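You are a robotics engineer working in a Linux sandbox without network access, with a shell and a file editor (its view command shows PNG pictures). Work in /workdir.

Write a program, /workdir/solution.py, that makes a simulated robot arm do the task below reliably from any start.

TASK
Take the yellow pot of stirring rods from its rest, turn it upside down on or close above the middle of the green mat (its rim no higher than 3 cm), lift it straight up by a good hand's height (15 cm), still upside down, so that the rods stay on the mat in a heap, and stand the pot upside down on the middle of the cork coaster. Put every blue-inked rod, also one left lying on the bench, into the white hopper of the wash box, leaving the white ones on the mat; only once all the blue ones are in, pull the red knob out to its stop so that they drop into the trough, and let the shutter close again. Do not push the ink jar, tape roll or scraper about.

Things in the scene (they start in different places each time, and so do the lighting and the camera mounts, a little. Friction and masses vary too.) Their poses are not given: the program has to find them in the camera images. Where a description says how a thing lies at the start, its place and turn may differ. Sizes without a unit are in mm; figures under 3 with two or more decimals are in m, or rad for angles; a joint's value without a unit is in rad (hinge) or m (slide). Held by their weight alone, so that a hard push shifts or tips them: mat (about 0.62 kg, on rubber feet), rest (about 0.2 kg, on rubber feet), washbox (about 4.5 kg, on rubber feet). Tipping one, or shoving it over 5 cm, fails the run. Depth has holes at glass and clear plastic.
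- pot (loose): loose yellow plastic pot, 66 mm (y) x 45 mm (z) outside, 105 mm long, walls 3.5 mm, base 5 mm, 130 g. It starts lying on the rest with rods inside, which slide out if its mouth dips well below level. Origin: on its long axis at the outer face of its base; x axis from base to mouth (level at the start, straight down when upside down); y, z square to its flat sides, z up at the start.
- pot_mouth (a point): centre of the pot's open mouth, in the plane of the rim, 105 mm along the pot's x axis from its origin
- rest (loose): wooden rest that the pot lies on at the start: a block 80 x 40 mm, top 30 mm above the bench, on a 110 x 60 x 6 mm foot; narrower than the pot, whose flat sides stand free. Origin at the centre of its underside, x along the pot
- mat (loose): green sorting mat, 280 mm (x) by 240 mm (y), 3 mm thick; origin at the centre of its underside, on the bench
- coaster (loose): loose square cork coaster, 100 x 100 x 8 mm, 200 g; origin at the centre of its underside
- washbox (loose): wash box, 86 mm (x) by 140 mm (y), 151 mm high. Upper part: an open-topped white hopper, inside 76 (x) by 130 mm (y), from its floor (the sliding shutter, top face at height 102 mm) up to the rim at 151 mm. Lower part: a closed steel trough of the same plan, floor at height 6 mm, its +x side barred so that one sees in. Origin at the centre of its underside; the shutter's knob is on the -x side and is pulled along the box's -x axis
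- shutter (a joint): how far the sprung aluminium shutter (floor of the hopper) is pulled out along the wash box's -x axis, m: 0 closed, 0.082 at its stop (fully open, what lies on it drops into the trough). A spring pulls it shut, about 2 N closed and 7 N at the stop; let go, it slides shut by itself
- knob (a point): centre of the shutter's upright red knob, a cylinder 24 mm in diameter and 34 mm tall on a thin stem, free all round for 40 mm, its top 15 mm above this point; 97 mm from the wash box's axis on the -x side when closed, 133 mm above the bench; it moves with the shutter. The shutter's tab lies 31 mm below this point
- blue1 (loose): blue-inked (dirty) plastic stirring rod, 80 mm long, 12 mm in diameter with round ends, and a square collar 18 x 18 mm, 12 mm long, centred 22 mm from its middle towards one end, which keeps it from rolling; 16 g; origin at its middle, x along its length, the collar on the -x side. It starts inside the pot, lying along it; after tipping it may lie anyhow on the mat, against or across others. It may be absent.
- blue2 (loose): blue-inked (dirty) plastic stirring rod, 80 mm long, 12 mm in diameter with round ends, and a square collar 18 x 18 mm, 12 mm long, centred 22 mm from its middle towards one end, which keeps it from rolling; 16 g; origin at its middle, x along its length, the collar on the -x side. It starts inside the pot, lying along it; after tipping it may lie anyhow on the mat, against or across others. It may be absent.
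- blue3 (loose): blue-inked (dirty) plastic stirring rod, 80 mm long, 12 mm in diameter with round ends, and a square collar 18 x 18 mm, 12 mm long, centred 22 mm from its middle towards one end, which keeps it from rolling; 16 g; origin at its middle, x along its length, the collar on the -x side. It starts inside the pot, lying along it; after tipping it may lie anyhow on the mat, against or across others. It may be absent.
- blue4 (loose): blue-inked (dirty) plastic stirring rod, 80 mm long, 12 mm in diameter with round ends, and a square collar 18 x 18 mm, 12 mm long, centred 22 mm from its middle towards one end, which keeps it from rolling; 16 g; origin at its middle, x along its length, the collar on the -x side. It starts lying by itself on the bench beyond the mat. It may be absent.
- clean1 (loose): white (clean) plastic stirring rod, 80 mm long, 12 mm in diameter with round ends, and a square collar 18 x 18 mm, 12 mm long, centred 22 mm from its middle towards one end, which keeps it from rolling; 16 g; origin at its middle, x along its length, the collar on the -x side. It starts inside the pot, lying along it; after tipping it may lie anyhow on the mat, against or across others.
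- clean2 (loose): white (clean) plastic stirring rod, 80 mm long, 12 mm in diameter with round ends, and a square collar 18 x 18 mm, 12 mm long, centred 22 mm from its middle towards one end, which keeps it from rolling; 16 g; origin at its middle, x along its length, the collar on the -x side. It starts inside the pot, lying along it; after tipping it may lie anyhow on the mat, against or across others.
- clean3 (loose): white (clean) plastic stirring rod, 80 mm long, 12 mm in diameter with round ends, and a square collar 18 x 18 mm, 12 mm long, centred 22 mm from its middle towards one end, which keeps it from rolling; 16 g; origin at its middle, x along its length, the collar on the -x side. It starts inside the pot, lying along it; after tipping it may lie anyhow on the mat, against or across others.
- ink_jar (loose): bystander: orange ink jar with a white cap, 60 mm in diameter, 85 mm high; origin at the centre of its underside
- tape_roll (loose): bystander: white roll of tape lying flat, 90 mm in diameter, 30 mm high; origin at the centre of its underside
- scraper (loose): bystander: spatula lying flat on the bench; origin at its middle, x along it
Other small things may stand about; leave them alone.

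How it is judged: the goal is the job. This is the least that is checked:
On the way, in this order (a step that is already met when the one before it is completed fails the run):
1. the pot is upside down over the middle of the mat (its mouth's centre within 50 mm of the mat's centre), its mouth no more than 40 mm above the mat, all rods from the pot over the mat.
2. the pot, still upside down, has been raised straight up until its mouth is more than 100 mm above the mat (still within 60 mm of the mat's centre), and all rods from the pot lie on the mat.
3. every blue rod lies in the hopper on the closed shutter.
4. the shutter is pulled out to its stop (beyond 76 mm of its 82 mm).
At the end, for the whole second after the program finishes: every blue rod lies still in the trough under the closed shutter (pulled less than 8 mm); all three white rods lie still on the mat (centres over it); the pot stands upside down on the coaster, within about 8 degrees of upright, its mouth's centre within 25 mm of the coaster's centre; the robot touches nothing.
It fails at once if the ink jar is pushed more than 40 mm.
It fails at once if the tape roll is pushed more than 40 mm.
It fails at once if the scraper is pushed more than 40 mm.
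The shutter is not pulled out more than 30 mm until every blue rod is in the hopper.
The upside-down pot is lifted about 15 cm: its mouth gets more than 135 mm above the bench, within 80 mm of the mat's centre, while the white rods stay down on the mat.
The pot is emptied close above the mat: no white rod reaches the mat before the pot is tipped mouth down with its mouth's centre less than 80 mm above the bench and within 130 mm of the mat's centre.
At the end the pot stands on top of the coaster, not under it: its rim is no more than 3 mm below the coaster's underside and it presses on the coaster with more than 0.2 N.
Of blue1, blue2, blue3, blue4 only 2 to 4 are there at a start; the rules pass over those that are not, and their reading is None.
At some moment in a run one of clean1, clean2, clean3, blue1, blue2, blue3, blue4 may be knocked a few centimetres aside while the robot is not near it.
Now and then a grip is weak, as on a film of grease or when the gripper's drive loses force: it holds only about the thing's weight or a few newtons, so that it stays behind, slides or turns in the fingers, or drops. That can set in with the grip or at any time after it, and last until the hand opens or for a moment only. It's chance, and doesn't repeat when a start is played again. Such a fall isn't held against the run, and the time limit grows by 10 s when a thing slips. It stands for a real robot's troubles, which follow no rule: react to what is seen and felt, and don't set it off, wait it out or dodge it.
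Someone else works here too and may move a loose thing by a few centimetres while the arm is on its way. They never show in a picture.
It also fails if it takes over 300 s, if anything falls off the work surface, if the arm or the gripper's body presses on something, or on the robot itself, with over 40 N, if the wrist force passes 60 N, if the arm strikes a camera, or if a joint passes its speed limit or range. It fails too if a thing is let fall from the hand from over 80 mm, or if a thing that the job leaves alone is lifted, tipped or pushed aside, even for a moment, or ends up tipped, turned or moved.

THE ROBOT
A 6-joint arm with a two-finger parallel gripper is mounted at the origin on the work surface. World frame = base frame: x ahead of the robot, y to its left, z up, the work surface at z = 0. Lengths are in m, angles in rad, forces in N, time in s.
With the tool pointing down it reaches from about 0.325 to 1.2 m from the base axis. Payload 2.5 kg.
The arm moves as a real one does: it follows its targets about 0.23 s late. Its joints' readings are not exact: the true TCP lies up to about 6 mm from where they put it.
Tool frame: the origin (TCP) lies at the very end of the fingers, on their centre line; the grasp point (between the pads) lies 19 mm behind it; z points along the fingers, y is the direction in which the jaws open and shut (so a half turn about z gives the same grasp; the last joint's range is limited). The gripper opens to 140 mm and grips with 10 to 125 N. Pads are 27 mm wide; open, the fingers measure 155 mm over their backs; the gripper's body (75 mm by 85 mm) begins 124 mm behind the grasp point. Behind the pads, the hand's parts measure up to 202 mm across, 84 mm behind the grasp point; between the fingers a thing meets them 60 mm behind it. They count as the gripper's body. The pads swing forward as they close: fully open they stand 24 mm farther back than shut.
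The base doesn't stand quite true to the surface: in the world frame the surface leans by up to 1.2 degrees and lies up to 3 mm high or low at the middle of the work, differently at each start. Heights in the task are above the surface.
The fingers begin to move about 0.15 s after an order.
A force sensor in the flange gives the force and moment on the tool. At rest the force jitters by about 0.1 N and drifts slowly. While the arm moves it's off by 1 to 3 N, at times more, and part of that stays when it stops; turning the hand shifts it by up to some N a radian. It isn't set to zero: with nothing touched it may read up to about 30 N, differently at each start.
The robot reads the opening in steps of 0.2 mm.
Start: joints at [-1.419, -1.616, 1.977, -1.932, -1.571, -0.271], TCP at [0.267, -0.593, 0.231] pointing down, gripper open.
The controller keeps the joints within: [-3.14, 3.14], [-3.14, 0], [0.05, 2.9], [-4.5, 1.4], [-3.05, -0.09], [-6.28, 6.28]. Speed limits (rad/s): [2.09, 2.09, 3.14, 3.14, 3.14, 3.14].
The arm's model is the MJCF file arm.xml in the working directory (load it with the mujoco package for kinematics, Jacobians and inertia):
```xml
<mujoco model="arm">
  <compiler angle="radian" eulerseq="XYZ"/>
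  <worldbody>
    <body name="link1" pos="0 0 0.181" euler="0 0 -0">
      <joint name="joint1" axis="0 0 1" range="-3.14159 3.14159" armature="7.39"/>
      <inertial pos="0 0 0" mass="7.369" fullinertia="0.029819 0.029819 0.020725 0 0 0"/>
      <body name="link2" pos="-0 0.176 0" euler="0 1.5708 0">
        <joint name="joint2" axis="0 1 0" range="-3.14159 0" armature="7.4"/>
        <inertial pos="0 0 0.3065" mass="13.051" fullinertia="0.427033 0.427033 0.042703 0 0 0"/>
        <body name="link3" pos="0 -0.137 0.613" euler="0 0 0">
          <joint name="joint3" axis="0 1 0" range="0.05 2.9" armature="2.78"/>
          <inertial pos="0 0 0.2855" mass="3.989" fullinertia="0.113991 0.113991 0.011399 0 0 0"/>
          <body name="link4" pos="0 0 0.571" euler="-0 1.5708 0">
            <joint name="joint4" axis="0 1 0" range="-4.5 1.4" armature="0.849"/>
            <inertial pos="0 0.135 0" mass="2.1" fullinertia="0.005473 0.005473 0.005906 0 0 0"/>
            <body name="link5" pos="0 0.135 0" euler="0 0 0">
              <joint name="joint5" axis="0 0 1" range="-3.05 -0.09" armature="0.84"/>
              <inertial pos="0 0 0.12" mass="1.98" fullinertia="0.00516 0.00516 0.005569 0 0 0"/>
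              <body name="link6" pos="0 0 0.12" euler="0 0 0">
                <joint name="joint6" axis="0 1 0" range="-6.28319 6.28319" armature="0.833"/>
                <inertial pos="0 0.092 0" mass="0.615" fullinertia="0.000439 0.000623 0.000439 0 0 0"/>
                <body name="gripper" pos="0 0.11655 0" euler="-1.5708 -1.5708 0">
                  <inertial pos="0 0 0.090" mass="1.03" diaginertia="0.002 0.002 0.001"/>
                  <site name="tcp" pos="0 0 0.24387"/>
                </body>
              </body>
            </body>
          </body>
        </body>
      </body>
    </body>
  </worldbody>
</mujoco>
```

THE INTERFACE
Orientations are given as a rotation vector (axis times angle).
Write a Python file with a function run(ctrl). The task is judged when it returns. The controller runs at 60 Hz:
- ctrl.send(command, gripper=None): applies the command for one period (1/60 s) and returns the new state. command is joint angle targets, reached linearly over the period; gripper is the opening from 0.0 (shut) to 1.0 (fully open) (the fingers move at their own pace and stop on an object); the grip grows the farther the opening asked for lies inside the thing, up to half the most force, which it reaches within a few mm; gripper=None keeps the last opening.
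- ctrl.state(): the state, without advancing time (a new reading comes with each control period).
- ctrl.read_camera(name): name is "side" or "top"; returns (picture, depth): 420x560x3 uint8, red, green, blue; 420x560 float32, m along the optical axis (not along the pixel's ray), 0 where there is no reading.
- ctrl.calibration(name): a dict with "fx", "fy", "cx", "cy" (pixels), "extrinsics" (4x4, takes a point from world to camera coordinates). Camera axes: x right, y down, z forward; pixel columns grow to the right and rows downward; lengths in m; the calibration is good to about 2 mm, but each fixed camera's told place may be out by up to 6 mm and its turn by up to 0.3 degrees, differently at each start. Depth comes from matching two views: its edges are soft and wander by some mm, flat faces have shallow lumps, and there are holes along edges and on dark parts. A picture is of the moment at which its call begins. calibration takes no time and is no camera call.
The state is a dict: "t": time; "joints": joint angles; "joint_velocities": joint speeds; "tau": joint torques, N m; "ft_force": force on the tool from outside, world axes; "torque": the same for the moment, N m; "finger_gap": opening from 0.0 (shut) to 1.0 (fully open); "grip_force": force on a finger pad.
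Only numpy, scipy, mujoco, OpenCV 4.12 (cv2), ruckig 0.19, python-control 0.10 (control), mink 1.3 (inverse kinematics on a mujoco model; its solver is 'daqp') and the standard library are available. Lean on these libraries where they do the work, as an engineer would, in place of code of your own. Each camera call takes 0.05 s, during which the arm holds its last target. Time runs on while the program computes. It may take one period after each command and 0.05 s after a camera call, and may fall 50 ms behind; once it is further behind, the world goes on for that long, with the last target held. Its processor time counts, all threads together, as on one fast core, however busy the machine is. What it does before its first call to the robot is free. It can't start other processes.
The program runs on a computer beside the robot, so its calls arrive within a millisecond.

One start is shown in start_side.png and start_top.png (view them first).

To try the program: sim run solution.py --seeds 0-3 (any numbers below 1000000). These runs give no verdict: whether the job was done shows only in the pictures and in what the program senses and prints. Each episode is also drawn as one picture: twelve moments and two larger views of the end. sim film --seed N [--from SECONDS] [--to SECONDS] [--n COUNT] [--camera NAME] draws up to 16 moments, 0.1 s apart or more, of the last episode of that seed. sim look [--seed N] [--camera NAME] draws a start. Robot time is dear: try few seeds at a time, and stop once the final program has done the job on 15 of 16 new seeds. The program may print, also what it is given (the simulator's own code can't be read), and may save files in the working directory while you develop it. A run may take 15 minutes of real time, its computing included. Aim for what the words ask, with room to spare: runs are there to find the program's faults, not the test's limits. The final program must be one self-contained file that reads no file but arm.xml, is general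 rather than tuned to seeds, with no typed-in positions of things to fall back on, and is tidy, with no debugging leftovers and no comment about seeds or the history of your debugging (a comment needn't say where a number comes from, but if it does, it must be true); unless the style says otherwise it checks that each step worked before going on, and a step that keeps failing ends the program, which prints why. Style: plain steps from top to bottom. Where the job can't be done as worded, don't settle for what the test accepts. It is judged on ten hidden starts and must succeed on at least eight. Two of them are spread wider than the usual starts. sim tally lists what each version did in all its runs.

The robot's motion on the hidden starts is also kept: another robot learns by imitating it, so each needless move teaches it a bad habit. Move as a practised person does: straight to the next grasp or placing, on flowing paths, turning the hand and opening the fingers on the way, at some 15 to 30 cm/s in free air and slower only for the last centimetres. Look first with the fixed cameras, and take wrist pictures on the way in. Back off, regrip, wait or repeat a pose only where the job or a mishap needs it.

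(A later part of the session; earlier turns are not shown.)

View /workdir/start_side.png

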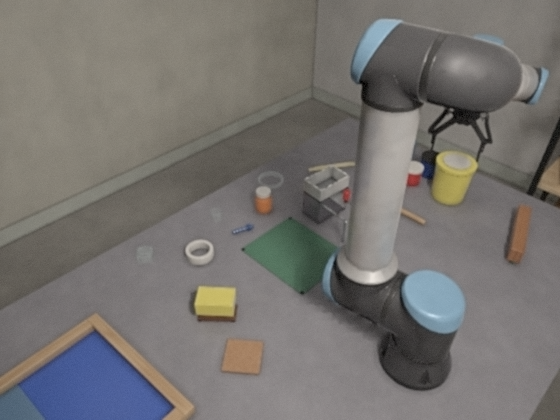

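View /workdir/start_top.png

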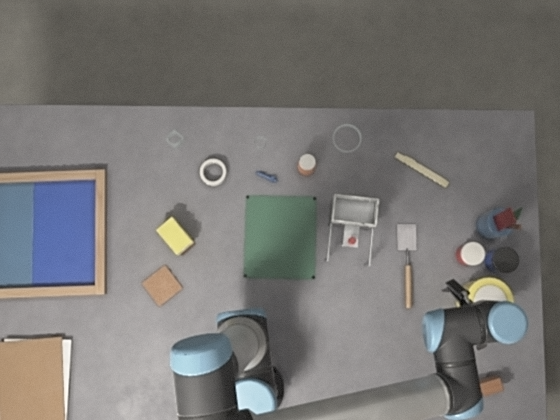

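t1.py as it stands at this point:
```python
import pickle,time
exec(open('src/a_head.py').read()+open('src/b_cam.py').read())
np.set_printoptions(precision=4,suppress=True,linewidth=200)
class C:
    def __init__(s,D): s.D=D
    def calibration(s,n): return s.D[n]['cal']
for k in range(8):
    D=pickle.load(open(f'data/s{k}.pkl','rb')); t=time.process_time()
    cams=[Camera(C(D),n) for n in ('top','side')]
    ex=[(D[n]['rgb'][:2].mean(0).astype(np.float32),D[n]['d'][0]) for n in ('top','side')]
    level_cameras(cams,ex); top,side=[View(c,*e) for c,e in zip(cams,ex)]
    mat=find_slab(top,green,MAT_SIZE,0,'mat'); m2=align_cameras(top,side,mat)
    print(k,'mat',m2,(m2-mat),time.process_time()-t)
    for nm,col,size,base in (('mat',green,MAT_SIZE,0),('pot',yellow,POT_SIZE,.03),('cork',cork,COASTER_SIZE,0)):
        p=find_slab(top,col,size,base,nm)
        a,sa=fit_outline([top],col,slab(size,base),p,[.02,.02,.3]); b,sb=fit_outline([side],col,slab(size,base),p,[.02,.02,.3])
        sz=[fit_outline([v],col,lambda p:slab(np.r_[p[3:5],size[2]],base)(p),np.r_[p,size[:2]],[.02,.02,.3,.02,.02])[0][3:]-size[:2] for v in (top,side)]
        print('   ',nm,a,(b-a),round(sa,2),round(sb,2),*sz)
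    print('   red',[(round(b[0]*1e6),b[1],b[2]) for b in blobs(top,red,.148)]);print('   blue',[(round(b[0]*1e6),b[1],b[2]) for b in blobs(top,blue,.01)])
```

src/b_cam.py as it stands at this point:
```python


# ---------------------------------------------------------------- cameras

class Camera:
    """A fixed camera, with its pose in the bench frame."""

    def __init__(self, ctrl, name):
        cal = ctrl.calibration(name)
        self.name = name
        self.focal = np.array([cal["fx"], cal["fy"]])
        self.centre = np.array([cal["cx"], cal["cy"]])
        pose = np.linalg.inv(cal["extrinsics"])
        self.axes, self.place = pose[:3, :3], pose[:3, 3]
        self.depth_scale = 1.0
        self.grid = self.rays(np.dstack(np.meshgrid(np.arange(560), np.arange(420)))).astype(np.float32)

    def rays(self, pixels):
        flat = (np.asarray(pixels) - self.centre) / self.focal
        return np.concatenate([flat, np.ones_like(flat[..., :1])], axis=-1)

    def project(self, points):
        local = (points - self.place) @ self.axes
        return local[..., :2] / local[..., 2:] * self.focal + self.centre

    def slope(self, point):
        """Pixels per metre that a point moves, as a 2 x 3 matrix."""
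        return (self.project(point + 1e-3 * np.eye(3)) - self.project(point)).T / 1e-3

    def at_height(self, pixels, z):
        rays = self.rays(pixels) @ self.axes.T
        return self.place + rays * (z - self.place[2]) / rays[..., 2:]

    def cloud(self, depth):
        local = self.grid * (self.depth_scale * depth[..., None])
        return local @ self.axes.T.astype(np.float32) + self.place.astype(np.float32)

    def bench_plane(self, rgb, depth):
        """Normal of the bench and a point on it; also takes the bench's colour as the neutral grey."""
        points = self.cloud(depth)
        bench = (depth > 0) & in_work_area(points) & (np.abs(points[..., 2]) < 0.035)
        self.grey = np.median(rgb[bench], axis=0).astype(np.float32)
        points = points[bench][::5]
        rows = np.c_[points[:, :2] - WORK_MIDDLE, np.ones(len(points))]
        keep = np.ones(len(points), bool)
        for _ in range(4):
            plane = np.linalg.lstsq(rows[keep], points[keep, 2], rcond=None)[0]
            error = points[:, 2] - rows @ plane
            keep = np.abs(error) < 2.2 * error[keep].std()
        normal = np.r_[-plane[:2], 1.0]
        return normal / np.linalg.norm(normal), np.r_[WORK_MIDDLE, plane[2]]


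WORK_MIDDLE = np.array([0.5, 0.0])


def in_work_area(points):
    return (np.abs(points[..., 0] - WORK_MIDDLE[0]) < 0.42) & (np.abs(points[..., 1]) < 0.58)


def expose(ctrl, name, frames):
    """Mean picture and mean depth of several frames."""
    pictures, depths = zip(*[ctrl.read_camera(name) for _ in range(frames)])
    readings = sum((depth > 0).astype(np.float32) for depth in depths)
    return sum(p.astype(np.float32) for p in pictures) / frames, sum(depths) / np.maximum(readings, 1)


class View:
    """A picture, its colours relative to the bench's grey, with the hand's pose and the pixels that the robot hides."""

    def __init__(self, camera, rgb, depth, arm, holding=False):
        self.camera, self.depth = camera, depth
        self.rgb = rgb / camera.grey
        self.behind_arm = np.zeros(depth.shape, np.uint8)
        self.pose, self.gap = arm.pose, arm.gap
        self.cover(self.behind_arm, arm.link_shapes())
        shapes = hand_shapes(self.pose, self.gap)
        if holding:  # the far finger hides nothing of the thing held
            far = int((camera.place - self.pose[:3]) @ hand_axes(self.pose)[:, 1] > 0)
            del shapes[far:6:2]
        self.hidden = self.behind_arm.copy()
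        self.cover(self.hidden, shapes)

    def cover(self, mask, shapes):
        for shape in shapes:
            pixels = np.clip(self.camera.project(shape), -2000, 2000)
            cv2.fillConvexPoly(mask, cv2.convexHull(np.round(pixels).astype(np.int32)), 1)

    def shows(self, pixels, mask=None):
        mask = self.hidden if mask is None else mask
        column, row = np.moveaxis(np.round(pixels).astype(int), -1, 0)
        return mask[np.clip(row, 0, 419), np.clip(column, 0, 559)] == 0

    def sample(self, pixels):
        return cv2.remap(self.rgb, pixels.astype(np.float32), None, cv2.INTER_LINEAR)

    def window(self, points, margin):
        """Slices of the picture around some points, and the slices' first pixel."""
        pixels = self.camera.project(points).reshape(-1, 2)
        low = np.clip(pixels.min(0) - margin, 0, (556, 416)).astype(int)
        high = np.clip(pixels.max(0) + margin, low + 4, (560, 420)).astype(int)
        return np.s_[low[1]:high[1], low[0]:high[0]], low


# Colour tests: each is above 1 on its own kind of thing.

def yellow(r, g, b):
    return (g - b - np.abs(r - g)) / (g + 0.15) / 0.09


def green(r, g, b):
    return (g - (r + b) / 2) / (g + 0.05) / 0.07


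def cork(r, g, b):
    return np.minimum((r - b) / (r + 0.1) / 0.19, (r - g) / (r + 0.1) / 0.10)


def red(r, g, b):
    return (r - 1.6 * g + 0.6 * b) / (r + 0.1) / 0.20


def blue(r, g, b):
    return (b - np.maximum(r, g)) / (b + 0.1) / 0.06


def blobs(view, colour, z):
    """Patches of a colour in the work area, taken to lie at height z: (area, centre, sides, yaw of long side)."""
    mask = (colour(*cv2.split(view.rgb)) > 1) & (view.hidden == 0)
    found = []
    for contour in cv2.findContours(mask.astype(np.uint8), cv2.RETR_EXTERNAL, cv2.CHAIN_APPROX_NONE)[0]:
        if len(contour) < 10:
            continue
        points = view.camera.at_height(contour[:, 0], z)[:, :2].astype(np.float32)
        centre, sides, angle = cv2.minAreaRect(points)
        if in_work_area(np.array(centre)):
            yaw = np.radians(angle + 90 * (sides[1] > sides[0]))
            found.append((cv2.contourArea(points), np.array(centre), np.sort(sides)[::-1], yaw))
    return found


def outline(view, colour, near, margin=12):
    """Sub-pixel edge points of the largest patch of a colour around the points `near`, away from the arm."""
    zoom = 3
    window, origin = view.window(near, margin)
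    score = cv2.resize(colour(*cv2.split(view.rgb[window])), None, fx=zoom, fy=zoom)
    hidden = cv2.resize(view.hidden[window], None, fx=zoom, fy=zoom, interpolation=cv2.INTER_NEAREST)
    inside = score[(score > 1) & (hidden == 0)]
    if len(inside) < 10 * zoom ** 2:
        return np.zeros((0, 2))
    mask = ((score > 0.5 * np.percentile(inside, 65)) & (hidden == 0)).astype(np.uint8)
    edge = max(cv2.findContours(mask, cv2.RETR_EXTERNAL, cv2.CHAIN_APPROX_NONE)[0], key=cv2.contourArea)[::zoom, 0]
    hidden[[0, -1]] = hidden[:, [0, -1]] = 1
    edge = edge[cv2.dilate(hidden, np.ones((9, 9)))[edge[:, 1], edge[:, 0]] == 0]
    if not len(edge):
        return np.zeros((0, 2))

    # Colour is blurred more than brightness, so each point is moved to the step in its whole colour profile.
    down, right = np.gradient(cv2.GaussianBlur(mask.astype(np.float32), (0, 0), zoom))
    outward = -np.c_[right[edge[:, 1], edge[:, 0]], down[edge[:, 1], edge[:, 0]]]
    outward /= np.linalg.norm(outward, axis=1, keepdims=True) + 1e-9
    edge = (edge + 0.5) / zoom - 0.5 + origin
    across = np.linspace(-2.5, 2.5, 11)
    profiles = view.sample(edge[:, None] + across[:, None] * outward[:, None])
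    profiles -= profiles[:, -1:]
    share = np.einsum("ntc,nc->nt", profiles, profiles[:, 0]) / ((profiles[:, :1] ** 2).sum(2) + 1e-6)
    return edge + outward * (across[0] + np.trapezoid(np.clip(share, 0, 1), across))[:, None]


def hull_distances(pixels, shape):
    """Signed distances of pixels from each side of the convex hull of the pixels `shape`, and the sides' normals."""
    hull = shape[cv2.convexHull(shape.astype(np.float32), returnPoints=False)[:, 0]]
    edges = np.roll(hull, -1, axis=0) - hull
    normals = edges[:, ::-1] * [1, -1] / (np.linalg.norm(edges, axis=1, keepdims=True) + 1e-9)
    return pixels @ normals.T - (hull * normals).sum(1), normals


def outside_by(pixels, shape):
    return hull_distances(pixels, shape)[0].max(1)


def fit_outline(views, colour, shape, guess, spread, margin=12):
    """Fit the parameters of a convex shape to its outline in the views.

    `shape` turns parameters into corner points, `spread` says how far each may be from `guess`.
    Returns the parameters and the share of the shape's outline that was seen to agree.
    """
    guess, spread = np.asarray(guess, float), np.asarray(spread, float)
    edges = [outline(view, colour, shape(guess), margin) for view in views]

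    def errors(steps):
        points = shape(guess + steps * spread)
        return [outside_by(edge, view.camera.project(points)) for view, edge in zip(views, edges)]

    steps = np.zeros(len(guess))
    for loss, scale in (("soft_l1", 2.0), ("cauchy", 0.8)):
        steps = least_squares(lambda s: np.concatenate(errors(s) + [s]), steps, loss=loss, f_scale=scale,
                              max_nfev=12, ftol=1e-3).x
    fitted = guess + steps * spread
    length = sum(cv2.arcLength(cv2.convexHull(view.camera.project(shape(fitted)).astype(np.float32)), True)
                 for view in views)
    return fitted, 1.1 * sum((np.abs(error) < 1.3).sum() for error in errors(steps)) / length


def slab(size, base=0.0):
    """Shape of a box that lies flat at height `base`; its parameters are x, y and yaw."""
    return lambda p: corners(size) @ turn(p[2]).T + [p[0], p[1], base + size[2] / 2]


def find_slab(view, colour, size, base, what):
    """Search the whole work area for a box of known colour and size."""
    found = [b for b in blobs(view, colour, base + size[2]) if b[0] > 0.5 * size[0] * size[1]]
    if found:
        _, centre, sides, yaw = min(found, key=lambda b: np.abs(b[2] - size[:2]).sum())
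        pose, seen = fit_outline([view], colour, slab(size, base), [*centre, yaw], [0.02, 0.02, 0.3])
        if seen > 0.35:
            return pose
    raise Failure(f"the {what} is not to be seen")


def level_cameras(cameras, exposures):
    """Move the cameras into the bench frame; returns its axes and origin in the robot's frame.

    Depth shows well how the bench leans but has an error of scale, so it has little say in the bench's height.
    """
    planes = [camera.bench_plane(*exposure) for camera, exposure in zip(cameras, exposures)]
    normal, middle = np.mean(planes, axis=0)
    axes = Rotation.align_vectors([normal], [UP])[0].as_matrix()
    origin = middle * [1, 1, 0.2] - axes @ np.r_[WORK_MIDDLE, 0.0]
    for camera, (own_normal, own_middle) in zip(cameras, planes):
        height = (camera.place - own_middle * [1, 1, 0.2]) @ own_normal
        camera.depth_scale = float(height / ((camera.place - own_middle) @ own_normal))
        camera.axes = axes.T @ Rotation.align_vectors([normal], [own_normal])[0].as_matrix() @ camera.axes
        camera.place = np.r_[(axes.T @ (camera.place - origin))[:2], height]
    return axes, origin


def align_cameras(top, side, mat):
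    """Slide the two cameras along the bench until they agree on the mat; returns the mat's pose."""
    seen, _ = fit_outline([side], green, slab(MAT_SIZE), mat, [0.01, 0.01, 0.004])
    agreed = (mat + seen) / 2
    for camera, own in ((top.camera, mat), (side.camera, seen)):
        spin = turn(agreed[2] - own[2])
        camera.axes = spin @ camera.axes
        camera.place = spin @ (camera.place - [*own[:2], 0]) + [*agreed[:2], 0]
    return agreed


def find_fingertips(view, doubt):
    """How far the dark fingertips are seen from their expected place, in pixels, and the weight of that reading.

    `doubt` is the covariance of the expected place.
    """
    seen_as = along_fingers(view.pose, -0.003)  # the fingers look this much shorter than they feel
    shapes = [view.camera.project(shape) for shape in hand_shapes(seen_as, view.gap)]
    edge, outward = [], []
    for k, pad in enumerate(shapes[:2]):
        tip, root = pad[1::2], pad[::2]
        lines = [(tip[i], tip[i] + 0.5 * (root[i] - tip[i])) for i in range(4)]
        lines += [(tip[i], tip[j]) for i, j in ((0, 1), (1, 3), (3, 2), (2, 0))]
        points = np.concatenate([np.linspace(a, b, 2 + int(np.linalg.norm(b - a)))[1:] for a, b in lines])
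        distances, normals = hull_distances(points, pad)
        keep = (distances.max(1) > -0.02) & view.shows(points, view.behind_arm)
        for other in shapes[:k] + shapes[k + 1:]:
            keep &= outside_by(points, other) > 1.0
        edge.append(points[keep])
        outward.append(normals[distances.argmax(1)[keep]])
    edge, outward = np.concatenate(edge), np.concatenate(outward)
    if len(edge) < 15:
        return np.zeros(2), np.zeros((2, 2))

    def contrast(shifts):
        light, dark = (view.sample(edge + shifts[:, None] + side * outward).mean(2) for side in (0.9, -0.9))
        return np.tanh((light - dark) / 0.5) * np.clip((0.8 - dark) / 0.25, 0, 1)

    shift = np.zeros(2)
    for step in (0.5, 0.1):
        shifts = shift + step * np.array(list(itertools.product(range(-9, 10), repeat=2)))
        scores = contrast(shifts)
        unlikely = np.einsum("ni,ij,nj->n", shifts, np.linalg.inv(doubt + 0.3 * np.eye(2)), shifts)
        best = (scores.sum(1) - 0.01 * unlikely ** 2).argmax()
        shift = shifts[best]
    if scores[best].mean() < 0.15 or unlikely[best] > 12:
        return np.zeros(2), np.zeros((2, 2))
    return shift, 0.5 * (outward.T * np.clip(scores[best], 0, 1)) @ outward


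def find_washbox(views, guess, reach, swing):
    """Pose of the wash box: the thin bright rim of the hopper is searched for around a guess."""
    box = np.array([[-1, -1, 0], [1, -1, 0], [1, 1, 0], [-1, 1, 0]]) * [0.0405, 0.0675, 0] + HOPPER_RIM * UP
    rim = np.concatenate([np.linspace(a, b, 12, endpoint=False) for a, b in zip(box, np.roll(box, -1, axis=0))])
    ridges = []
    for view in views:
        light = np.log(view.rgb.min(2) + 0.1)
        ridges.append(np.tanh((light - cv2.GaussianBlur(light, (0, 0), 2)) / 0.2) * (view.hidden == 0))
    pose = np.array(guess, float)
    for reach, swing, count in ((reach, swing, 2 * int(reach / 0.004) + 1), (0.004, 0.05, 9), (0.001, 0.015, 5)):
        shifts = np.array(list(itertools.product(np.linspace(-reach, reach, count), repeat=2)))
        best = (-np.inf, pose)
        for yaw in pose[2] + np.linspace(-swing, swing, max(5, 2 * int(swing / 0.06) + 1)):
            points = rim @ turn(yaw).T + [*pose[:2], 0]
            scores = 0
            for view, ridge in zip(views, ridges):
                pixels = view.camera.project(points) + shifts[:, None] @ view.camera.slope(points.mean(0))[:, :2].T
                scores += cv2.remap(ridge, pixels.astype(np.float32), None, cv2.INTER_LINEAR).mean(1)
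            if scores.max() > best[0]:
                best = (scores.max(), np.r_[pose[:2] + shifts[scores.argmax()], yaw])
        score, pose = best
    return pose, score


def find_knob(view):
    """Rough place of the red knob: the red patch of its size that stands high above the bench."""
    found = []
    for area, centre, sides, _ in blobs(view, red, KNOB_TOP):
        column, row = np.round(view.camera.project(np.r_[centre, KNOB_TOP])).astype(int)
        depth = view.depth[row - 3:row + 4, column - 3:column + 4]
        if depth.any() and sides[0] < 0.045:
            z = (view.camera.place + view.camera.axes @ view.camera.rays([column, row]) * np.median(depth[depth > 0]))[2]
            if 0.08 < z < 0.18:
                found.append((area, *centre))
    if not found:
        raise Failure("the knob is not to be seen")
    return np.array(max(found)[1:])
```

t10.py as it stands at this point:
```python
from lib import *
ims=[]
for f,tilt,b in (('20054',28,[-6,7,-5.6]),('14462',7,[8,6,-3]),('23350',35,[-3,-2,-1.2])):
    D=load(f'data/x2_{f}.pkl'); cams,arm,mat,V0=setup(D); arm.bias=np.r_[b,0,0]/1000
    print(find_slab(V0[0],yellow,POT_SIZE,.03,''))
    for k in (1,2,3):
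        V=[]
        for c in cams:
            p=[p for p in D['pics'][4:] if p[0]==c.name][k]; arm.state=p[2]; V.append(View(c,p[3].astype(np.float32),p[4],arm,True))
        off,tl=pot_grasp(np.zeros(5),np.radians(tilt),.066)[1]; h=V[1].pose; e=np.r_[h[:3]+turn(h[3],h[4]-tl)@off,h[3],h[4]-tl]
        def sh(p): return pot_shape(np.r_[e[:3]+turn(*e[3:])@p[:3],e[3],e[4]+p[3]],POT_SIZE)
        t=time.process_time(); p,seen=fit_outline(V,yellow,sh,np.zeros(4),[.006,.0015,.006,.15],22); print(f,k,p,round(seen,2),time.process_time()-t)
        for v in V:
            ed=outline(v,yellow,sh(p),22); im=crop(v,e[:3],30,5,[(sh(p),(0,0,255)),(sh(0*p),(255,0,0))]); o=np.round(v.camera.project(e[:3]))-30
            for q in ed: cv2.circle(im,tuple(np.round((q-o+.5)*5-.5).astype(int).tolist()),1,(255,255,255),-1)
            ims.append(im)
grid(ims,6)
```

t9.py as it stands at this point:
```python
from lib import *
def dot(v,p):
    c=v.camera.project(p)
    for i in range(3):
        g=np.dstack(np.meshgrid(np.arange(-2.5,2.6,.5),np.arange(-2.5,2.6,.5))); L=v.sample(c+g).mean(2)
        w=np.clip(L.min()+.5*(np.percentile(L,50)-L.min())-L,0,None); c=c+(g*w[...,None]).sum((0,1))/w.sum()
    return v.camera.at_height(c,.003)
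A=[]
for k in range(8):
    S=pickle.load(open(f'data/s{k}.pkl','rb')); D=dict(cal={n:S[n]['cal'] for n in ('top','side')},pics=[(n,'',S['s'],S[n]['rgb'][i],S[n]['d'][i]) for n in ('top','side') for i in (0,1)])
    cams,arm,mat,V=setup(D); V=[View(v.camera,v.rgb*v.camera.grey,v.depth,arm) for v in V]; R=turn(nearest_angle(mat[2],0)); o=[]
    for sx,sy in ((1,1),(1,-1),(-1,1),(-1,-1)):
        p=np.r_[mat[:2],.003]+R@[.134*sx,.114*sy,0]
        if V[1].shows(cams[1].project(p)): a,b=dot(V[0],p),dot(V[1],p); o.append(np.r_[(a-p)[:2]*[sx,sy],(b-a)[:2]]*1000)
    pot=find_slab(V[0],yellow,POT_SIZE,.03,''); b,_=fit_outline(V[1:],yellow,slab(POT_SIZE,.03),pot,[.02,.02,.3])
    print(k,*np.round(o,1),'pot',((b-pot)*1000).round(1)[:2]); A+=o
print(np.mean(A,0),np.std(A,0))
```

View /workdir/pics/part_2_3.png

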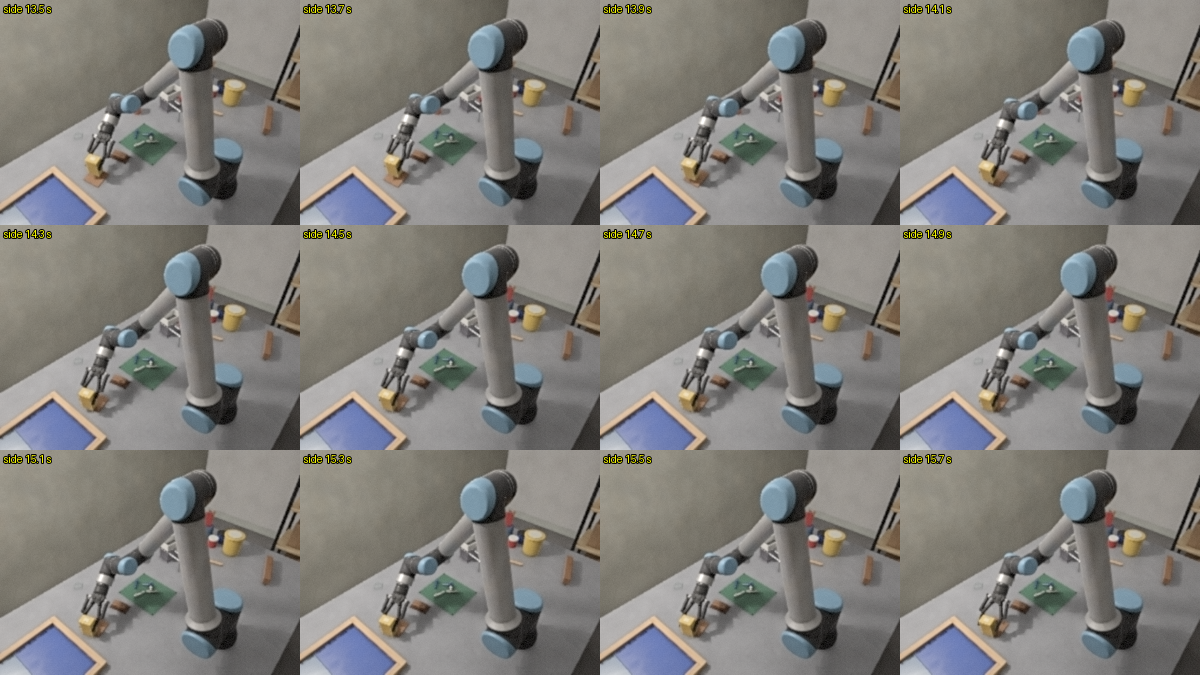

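```bash
cd /workdir; python - <<'E'
s=open('src/b_cam.py').read()
s=s.replace("(g - b - np.abs(r - g)) / (g + 0.15) / 0.09","(g - b - np.maximum(r - g, 2.2 * (g - r))) / (g + 0.15) / 0.08")
s=s.replace("    return np.minimum((r - b) / (r + 0.1) / 0.19, (r - g) / (r + 0.1) / 0.10)","    return np.minimum(r - g - 0.4 * (g - b), g - b) / (r + 0.1) / 0.05")
a=s.index("def outline("); b=s.index("def hull_distances(")
s=s[:a]+s[b:]
a=s.index("def fit_outline("); b=s.index("def slab(")
s=s[:a]+'''def fit_patch(views, colour, shape, guess, spread, between=lambda: None):
    """Fit a convex shape to the patch of its colour; `shape` turns parameters into corner points.

    `spread` says how far each parameter may be from `guess`. Returns the parameters, the share of the
    shape's unhidden pixels that have the colour, and how many more pixels agree than did with the guess.
    """
    guess, spread = np.asarray(guess, float), np.asarray(spread, float)
    patches = []
    for view in views:
        window, origin = view.window(shape(guess), 20)
        score = colour(*cv2.split(view.rgb[window]))
        pixels = np.dstack(np.indices(score.shape)[::-1]) + origin
        free = view.hidden[window] == 0
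        inside = score[free & (score > 1)]
        level = max(0.45 * np.median(inside), 0.8) if len(inside) > 20 else 1.0
        member = np.clip(score / level - 0.5, 0, 1)
        use = free | ((member == 1) & (view.behind_arm[window] == 0))
        use[1::2, ::2] = use[::2, 1::2] = False
        patches.append((view.camera, pixels[use].astype(float), member[use]))
    member = np.concatenate([patch[2] for patch in patches])

    def cover(steps, softness):
        between()
        points = shape(guess + steps * spread)
        distance = np.concatenate([outside_by(pixels, camera.project(points)) for camera, pixels, _ in patches])
        return np.clip(0.5 - distance / softness, 0, 1)

    steps = np.zeros(len(guess))
    for softness in (8.0, 2.5):
        steps = least_squares(lambda s: np.r_[cover(s, softness) - member, 0.7 * s], steps, max_nfev=8, ftol=3e-3).x
    before, after = cover(0 * steps, 2.5), cover(steps, 2.5)
    gain = 2 * (np.abs(before - member).sum() - np.abs(after - member).sum())
    return guess + steps * spread, after @ member / (after.sum() + 10), gain


def sharpen(view, shape, pose, spread):
    """Refine a fit on the steps in the picture along the shape's outline, which are sharper than its colour."""
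    hull = cv2.convexHull(view.camera.project(shape(pose)).astype(np.float32))[:, 0]
    edge = np.concatenate([np.linspace(a, b, int(np.linalg.norm(b - a)))[3:-3] for a, b in zip(hull, np.roll(hull, 1, 0))])
    edge = edge[view.shows(edge, cv2.dilate(view.hidden, np.ones((7, 7))))]
    if len(edge) < 30:
        return pose
    distances, normals = hull_distances(edge, hull)
    outward, across = normals[distances.argmax(1)], np.linspace(-2.5, 2.5, 11)
    for _ in range(2):
        profiles = view.sample(edge[:, None] + across[:, None] * outward[:, None])
        profiles -= profiles[:, -1:]
        share = np.einsum("ntc,nc->nt", profiles, profiles[:, 0]) / ((profiles[:, :1] ** 2).sum(2) + 1e-6)
        edge = edge + outward * (across[0] + np.trapezoid(np.clip(share, 0, 1), across))[:, None]

    def errors(p):  # the last parameter lets the whole outline look a little large or small
        return np.r_[outside_by(edge, view.camera.project(shape(pose + p[:-1] * spread))) - p[-1], p[:-1], 3 * p[-1]]

    return pose + spread * least_squares(errors, np.zeros(len(pose) + 1), loss="cauchy", f_scale=0.7).x[:-1]


'''+s[b:]
s=s.replace('''        pose, seen = fit_outline([view], colour, slab(size, base), [*centre, yaw], [0.02, 0.02, 0.3])
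        if seen > 0.35:
            return pose''','''        pose, match, _ = fit_patch([view], colour, slab(size, base), [*centre, yaw], [0.02, 0.02, 0.3])
        if match > 0.7:
            return sharpen(view, slab(size, base), pose, np.array([0.005, 0.005, 0.05]))''')
s=s.replace('''    seen, _ = fit_outline([side], green, slab(MAT_SIZE), mat, [0.01, 0.01, 0.004])
''','''    spread = np.array([0.01, 0.01, 0.001])
    seen = sharpen(side, slab(MAT_SIZE), fit_patch([side], green, slab(MAT_SIZE), mat, spread)[0], spread)
''')
s=s.replace('''    hull = shape[cv2.convexHull(shape.astype(np.float32), returnPoints=False)[:, 0]]''','''    hull = shape[cv2.convexHull(shape.astype(np.float32), returnPoints=False)[:, 0]]''')
s=s.replace('''    return pixels @ normals.T - (hull * normals).sum(1), normals''','''    return normals @ pixels.T - (hull * normals).sum(1, keepdims=True), normals''').replace("hull_distances(pixels, shape)[0].max(1)","hull_distances(pixels, shape)[0].max(0)").replace("distances.argmax(1)","distances.argmax(0)").replace("distances.max(1)","distances.max(0)")
open('src/b_cam.py','w').write(s)
s=open('t10.py').read()
s=s.replace("p,seen=fit_outline(V,yellow,sh,np.zeros(4),[.006,.0015,.006,.15],22); print(f,k,p,round(seen,2),time.process_time()-t)","""p,seen,gain=fit_patch(V,yellow,sh,np.zeros(4),[.006,.0015,.006,.15]); print(f,k,p,round(seen,2),round(gain),time.process_time()-t)
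        for v in V: v.cover(v.hidden,[sh(p)])
        o,col,sz=(mat,green,MAT_SIZE) if k<3 else (find_slab(V0[0],cork,COASTER_SIZE,0,''),cork,COASTER_SIZE)
        for dd in ([0,0,0],[.03,-.025,.1]):
            t=time.process_time(); r=fit_patch(V,col,slab(sz),o+dd,[.02,.02,.1]); print('      ',r[0]-o,round(r[1],2),round(r[2]),round(time.process_time()-t,3))""")
s=s.replace("ed=outline(v,yellow,sh(p),22)","ed=[]")
open('t10.py','w').write(s)
s=open('t9.py').read().replace("b,_=fit_outline(V[1:],yellow,slab(POT_SIZE,.03),pot,[.02,.02,.3])","b=fit_patch(V[1:],yellow,slab(POT_SIZE,.03),pot,[.02,.02,.3])[0]; a=fit_patch(V[:1],yellow,slab(POT_SIZE,.03),pot,[.02,.02,.3])[0]; co=find_slab(V[0],cork,COASTER_SIZE,0,''); c=fit_patch(V[1:],cork,slab(COASTER_SIZE),co,[.02,.02,.3]); print('        ',a-pot,c[0]-co,c[1])")
open('t9.py','w').write(s)
E
python t9.py; python t10.py
```

View /workdir/pics/a.png

```text
         [ 0.0009 -0.0015 -0.0364] [-0.0002 -0.001   0.0099] 0.949832352656504
0 [-0.3  0.5 -1.4 -1.3] [-0.7 -0.2 -1.1  2.2] [-1.3  0.3  0.7 -2.2] [-1.   0.6  1.3  0.9] pot [-3.8 -3.7]
         [ 0.0029 -0.0014 -0.0207] [ 0.0024 -0.0026 -0.0025] 0.9695176613517223
1 [-0.9  0.6  0.4 -1.2] [-0.2 -0.5 -0.5 -1.1] [-0.4  0.1  2.  -1.1] [-1.5  0.5  0.6  0.2] pot [ 2.  -1.7]
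         [-0.0013 -0.0028 -0.0078] [-0.0011 -0.0027  0.0089] 0.9638804285767187
2 [-0.8  0.5 -1.2  0.4] [-0.5 -0.2 -1.5  0.8] [-0.8  0.3 -0.5 -2. ] pot [-0.4 -2.4]
         [-0.0013 -0.0024 -0.0018] [ 0.0026  0.0007 -0.003 ] 0.9494200497417694
3 [ 0.1 -0.7 -0.2 -0.5] [-0.5  0.1 -1.5  1. ] [-1.1  0.   1.1 -0.3] pot [ 1.7 -3.7]
         [0.0055 0.0014 0.0031] [-0.0003 -0.0043  0.015 ] 0.9270932796954557
4 [-1.   0.5 -0.4 -0.2] [-1.1 -3.4  0.8 -2.2] [-0.7 -0.3  1.  -1.6] pot [ 2.5 -3.1]
         [ 0.0012 -0.0035 -0.0103] [ 0.0013 -0.0011  0.0086] 0.9565869890282235
5 [-0.9  0.3  1.  -0.9] [-1.  -0.3  0.6 -0.5] [-1.   0.1  0.8 -1.3] pot [ 3.1 -2.7]
         [ 0.0044  0.0009 -0.0102] [ 0.0042 -0.0061  0.0015] 0.8179456310292279
6 [-0.8  0.3  1.  -1.2] [-1.  -0.4 -0.2 -0.8] [-0.7  0.2  0.5  1. ] pot [ 7.1 -1.3]
         [-0.0013  0.0008 -0.0373] [-0.     -0.0034 -0.0449] 0.9537147547096079
7 [-0.4  0.4  0.3 -0.9] [-0.6 -0.1  0.4  0.5] [-1.4  0.1 -0.1  0.1] pot [-1.5 -1.5]
[-0.7857 -0.0276  0.1608 -0.4761] [0.3675 0.7632 0.9314 1.0907]
[0.5029 0.3005 0.7886]
20054 1 [ 0.0011  0.0019 -0.0191 -0.0029] 0.95 210 0.008872796999999988
       [-0.0013 -0.0004 -0.0026] 0.98 -14 0.034
       [-0.0013 -0.0004 -0.0049] 0.98 3490 0.049
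20054 2 [ 0.0044  0.0002 -0.0169  0.4424] 0.9 264 0.04645441100000003
       [ 0.0006 -0.0003 -0.002 ] 0.97 6 0.031
       [ 0.0008 -0.0003  0.0001] 0.97 2041 0.034
20054 3 [-0.0036  0.0014 -0.0206  0.3515] 0.87 471 0.035384396999999845
       [ 0.0005 -0.0011  0.0043] 0.85 2 0.017
       [ 0.0006 -0.0013  0.0066] 0.85 811 0.03
[0.5405 0.2085 0.2394]
14462 1 [ 0.0007  0.0004  0.0116 -0.0756] 0.97 31 0.007759236999999919
       [ 0.0166 -0.0092  0.0017] 0.98 1168 0.025
       [ 0.0165 -0.0091  0.0018] 0.98 1662 0.046
14462 2 [-0.0033  0.0015  0.0153  0.3306] 0.86 169 0.046080224
       [ 0.0168 -0.011  -0.0009] 0.93 490 0.031
       [ 0.017  -0.011   0.0002] 0.93 349 0.019
14462 3 [-0.0088  0.0003  0.0026  0.3479] 0.85 307 0.0338614869999998
       [-0.0022 -0.0032 -0.0086] 0.95 25 0.018
       [-0.0021 -0.0032 -0.0006] 0.95 506 0.033
[0.5214 0.2214 0.2817]
23350 1 [-0.003   0.0013  0.0006  0.1553] 0.95 16 0.007308976999999661
       [-0.0116  0.0212 -0.0037] 0.97 1625 0.029
       [-0.0117  0.0211 -0.003 ] 0.97 4047 0.05
23350 2 [-0.0021  0.0026  0.0055  0.1021] 0.92 101 0.04486880400000004
       [-0.0117  0.0209 -0.0039] 0.97 1998 0.034
       [-0.0117  0.0209 -0.0038] 0.97 5306 0.048
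23350 3 [-0.0134 -0.0004  0.0034 -0.0308] 0.92 216 0.03298681799999992
       [ 0.0013  0.0007 -0.0149] 0.95 13 0.018
       [ 0.0014  0.0008 -0.006 ] 0.94 901 0.032
```

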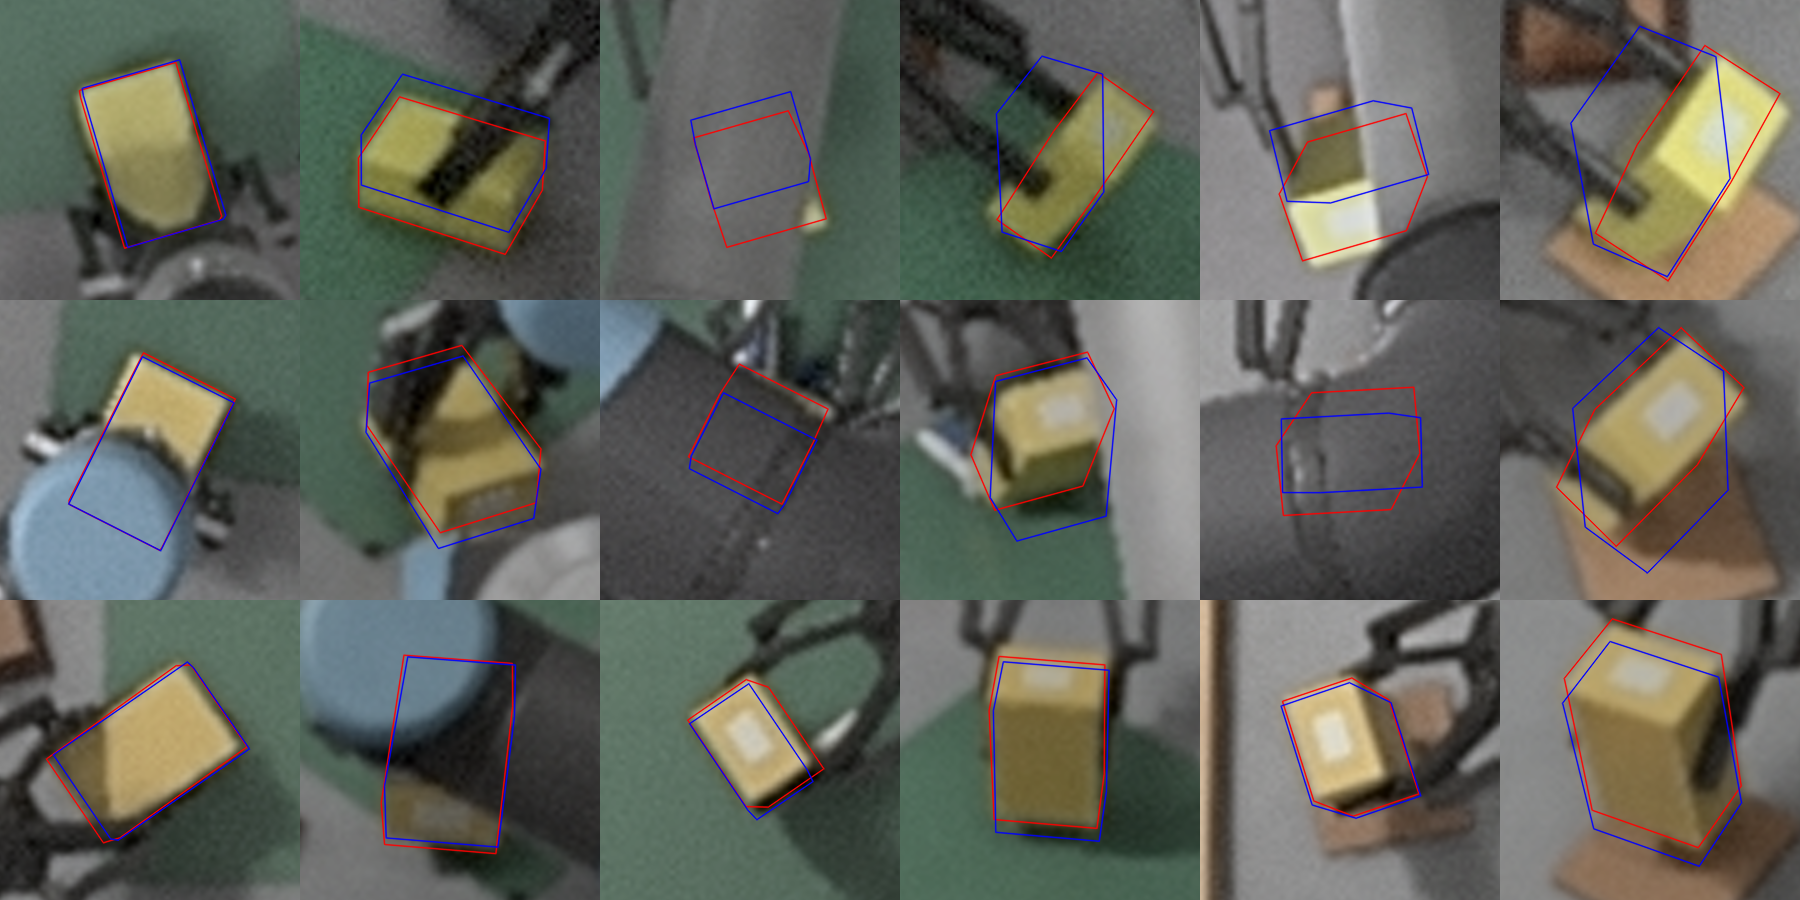

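```bash
cd /workdir; python - <<'E'
s=open('src/b_cam.py').read()
s=s.replace('''        member = np.clip(score / level - 0.5, 0, 1)
''','''        member = np.clip(score / level - 0.5, 0, 1)
        member = cv2.morphologyEx(cv2.medianBlur(member.astype(np.float32), 3), cv2.MORPH_CLOSE, DISC)  # fills labels
''').replace("def fit_patch(","DISC = cv2.getStructuringElement(cv2.MORPH_ELLIPSE, (11, 11))\n\n\ndef fit_patch(")
s=s.replace('''    def cover(steps, softness):
        between()
        points = shape(guess + steps * spread)''','''    def cover(steps, softness):  # the last parameter lets the whole patch look a little large or small
        between()
        points = shape(guess + steps[:-1] * spread)''').replace("np.clip(0.5 - distance / softness, 0, 1)","np.clip(0.5 - (distance - 0.3 * steps[-1]) / softness, 0, 1)")
s=s.replace("    steps = np.zeros(len(guess))\n    for softness in (8.0, 2.5):","    steps = np.zeros(len(guess) + 1)\n    for softness in (5.0, 2.0):")
s=s.replace("cover(0 * steps, 2.5), cover(steps, 2.5)","cover(np.r_[0 * guess, steps[-1]], 2.0), cover(steps, 2.0)").replace("return guess + steps * spread, after","return guess + steps[:-1] * spread, after")
open('src/b_cam.py','w').write(s)
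E
python t9.py; python t10.py
```

View /workdir/pics/a.png

```text
         [ 0.0007 -0.0023 -0.0073] [-0.0001 -0.001   0.0085] 0.9494821147972387
0 [-0.3  0.5 -1.4 -1.3] [-0.7 -0.2 -1.1  2.2] [-1.3  0.3  0.7 -2.2] [-1.   0.6  1.3  0.9] pot [-3.3 -3.9]
         [ 0.0019 -0.0006 -0.0074] [ 0.0026 -0.0027 -0.0013] 0.9538906975418555
1 [-0.9  0.6  0.4 -1.2] [-0.2 -0.5 -0.5 -1.1] [-0.4  0.2  2.  -1.2] [-1.5  0.5  0.6  0.2] pot [ 2.  -2.2]
         [-0.0014 -0.0027 -0.0045] [-0.001  -0.0029  0.0097] 0.9491928583779834
2 [-0.8  0.5 -1.2  0.4] [-0.5 -0.2 -1.5  0.8] [-0.8  0.3 -0.5 -2. ] pot [-0.8 -2.6]
         [-0.0016 -0.0027  0.0054] [ 0.0026  0.0005 -0.0059] 0.946848234087048
3 [ 0.1 -0.7 -0.2 -0.7] [-0.5  0.1 -1.6  0.9] [-1.1  0.   1.1 -0.3] pot [ 1.5 -3.7]
         [0.0054 0.0014 0.0055] [-0.0003 -0.0043  0.0129] 0.9405743559668038
4 [-1.   0.5 -0.5 -0.1] [-1.1 -3.4  0.7 -2.2] [-0.7 -0.3  1.  -1.6] pot [ 2.6 -3.2]
         [ 0.0014 -0.0035 -0.0157] [ 0.0014 -0.0013  0.0057] 0.9362128453608526
5 [-0.9  0.3  0.9 -0.8] [-1.  -0.4  0.6 -0.5] [-1.   0.1  0.8 -1.3] pot [ 3.  -2.6]
         [ 0.0035  0.0005 -0.0067] [ 0.005  -0.0073  0.0214] 0.865527126286941
6 [-0.8  0.3  1.  -1.2] [-1.  -0.4 -0.2 -0.8] [-0.7  0.2  0.5  1. ] pot [ 6.1 -1.1]
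         [-0.0014  0.0009 -0.0293] [-0.0004 -0.0035 -0.0527] 0.9451013006718907
7 [-0.4  0.4  0.3 -0.9] [-0.6 -0.1  0.4  0.5] [-1.4  0.1 -0.1  0.1] pot [-1.4 -1.4]
[-0.785  -0.0238  0.1486 -0.4852] [0.3686 0.7643 0.9331 1.0878]
[0.5029 0.3005 0.7893]
20054 1 [ 0.0006  0.002  -0.0192  0.0169] 0.94 220 0.009799115999999941
       [-0.0013 -0.0004 -0.0023] 0.98 -19 0.041
       [-0.0015 -0.0004 -0.0051] 0.98 3525 0.068
20054 2 [ 0.0043 -0.0001 -0.016   0.5392] 0.92 341 0.048250071000000005
       [ 0.0005 -0.0003 -0.0021] 0.97 3 0.033
       [ 0.0008 -0.0004 -0.0005] 0.97 2023 0.062
20054 3 [-0.0012  0.     -0.0189  0.5556] 0.94 820 0.07754636999999986
       [ 0.0011 -0.0016  0.0083] 0.91 21 0.029
       [ 0.0012 -0.0017  0.0138] 0.91 813 0.035
[0.5405 0.2085 0.24  ]
14462 1 [-0.002   0.0019  0.018   0.1033] 0.96 53 0.011416775999999906
       [ 0.0164 -0.0092  0.0013] 0.98 1169 0.037
       [ 0.0164 -0.0092  0.002 ] 0.98 1690 0.063
14462 2 [-0.0032  0.0015  0.0151  0.3366] 0.92 167 0.04654888300000004
       [ 0.017  -0.0107 -0.0007] 0.95 491 0.032
       [ 0.017  -0.0107 -0.0007] 0.95 352 0.033
14462 3 [-0.0076 -0.0002  0.0035  0.3954] 0.92 378 0.06076589700000001
       [-0.0014 -0.0036 -0.0115] 0.94 42 0.019
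       [-0.0014 -0.0037 -0.0086] 0.94 515 0.045
[0.5214 0.2214 0.2827]
23350 1 [-0.0045  0.0009  0.005   0.0514] 0.94 23 0.010386586000000086
       [-0.0117  0.0211 -0.0015] 0.97 1640 0.037
       [-0.0118  0.0211 -0.0017] 0.97 4090 0.094
23350 2 [-0.0046  0.0022  0.0061  0.0625] 0.94 137 0.04357383299999995
       [-0.0118  0.0209 -0.0036] 0.98 2000 0.049
       [-0.0119  0.021  -0.0045] 0.98 5325 0.077
23350 3 [-0.0132 -0.0004  0.0038 -0.0273] 0.94 231 0.04728324000000006
       [ 0.0017  0.0005 -0.0171] 0.95 25 0.018
       [ 0.0018  0.0006 -0.0068] 0.94 906 0.047
```

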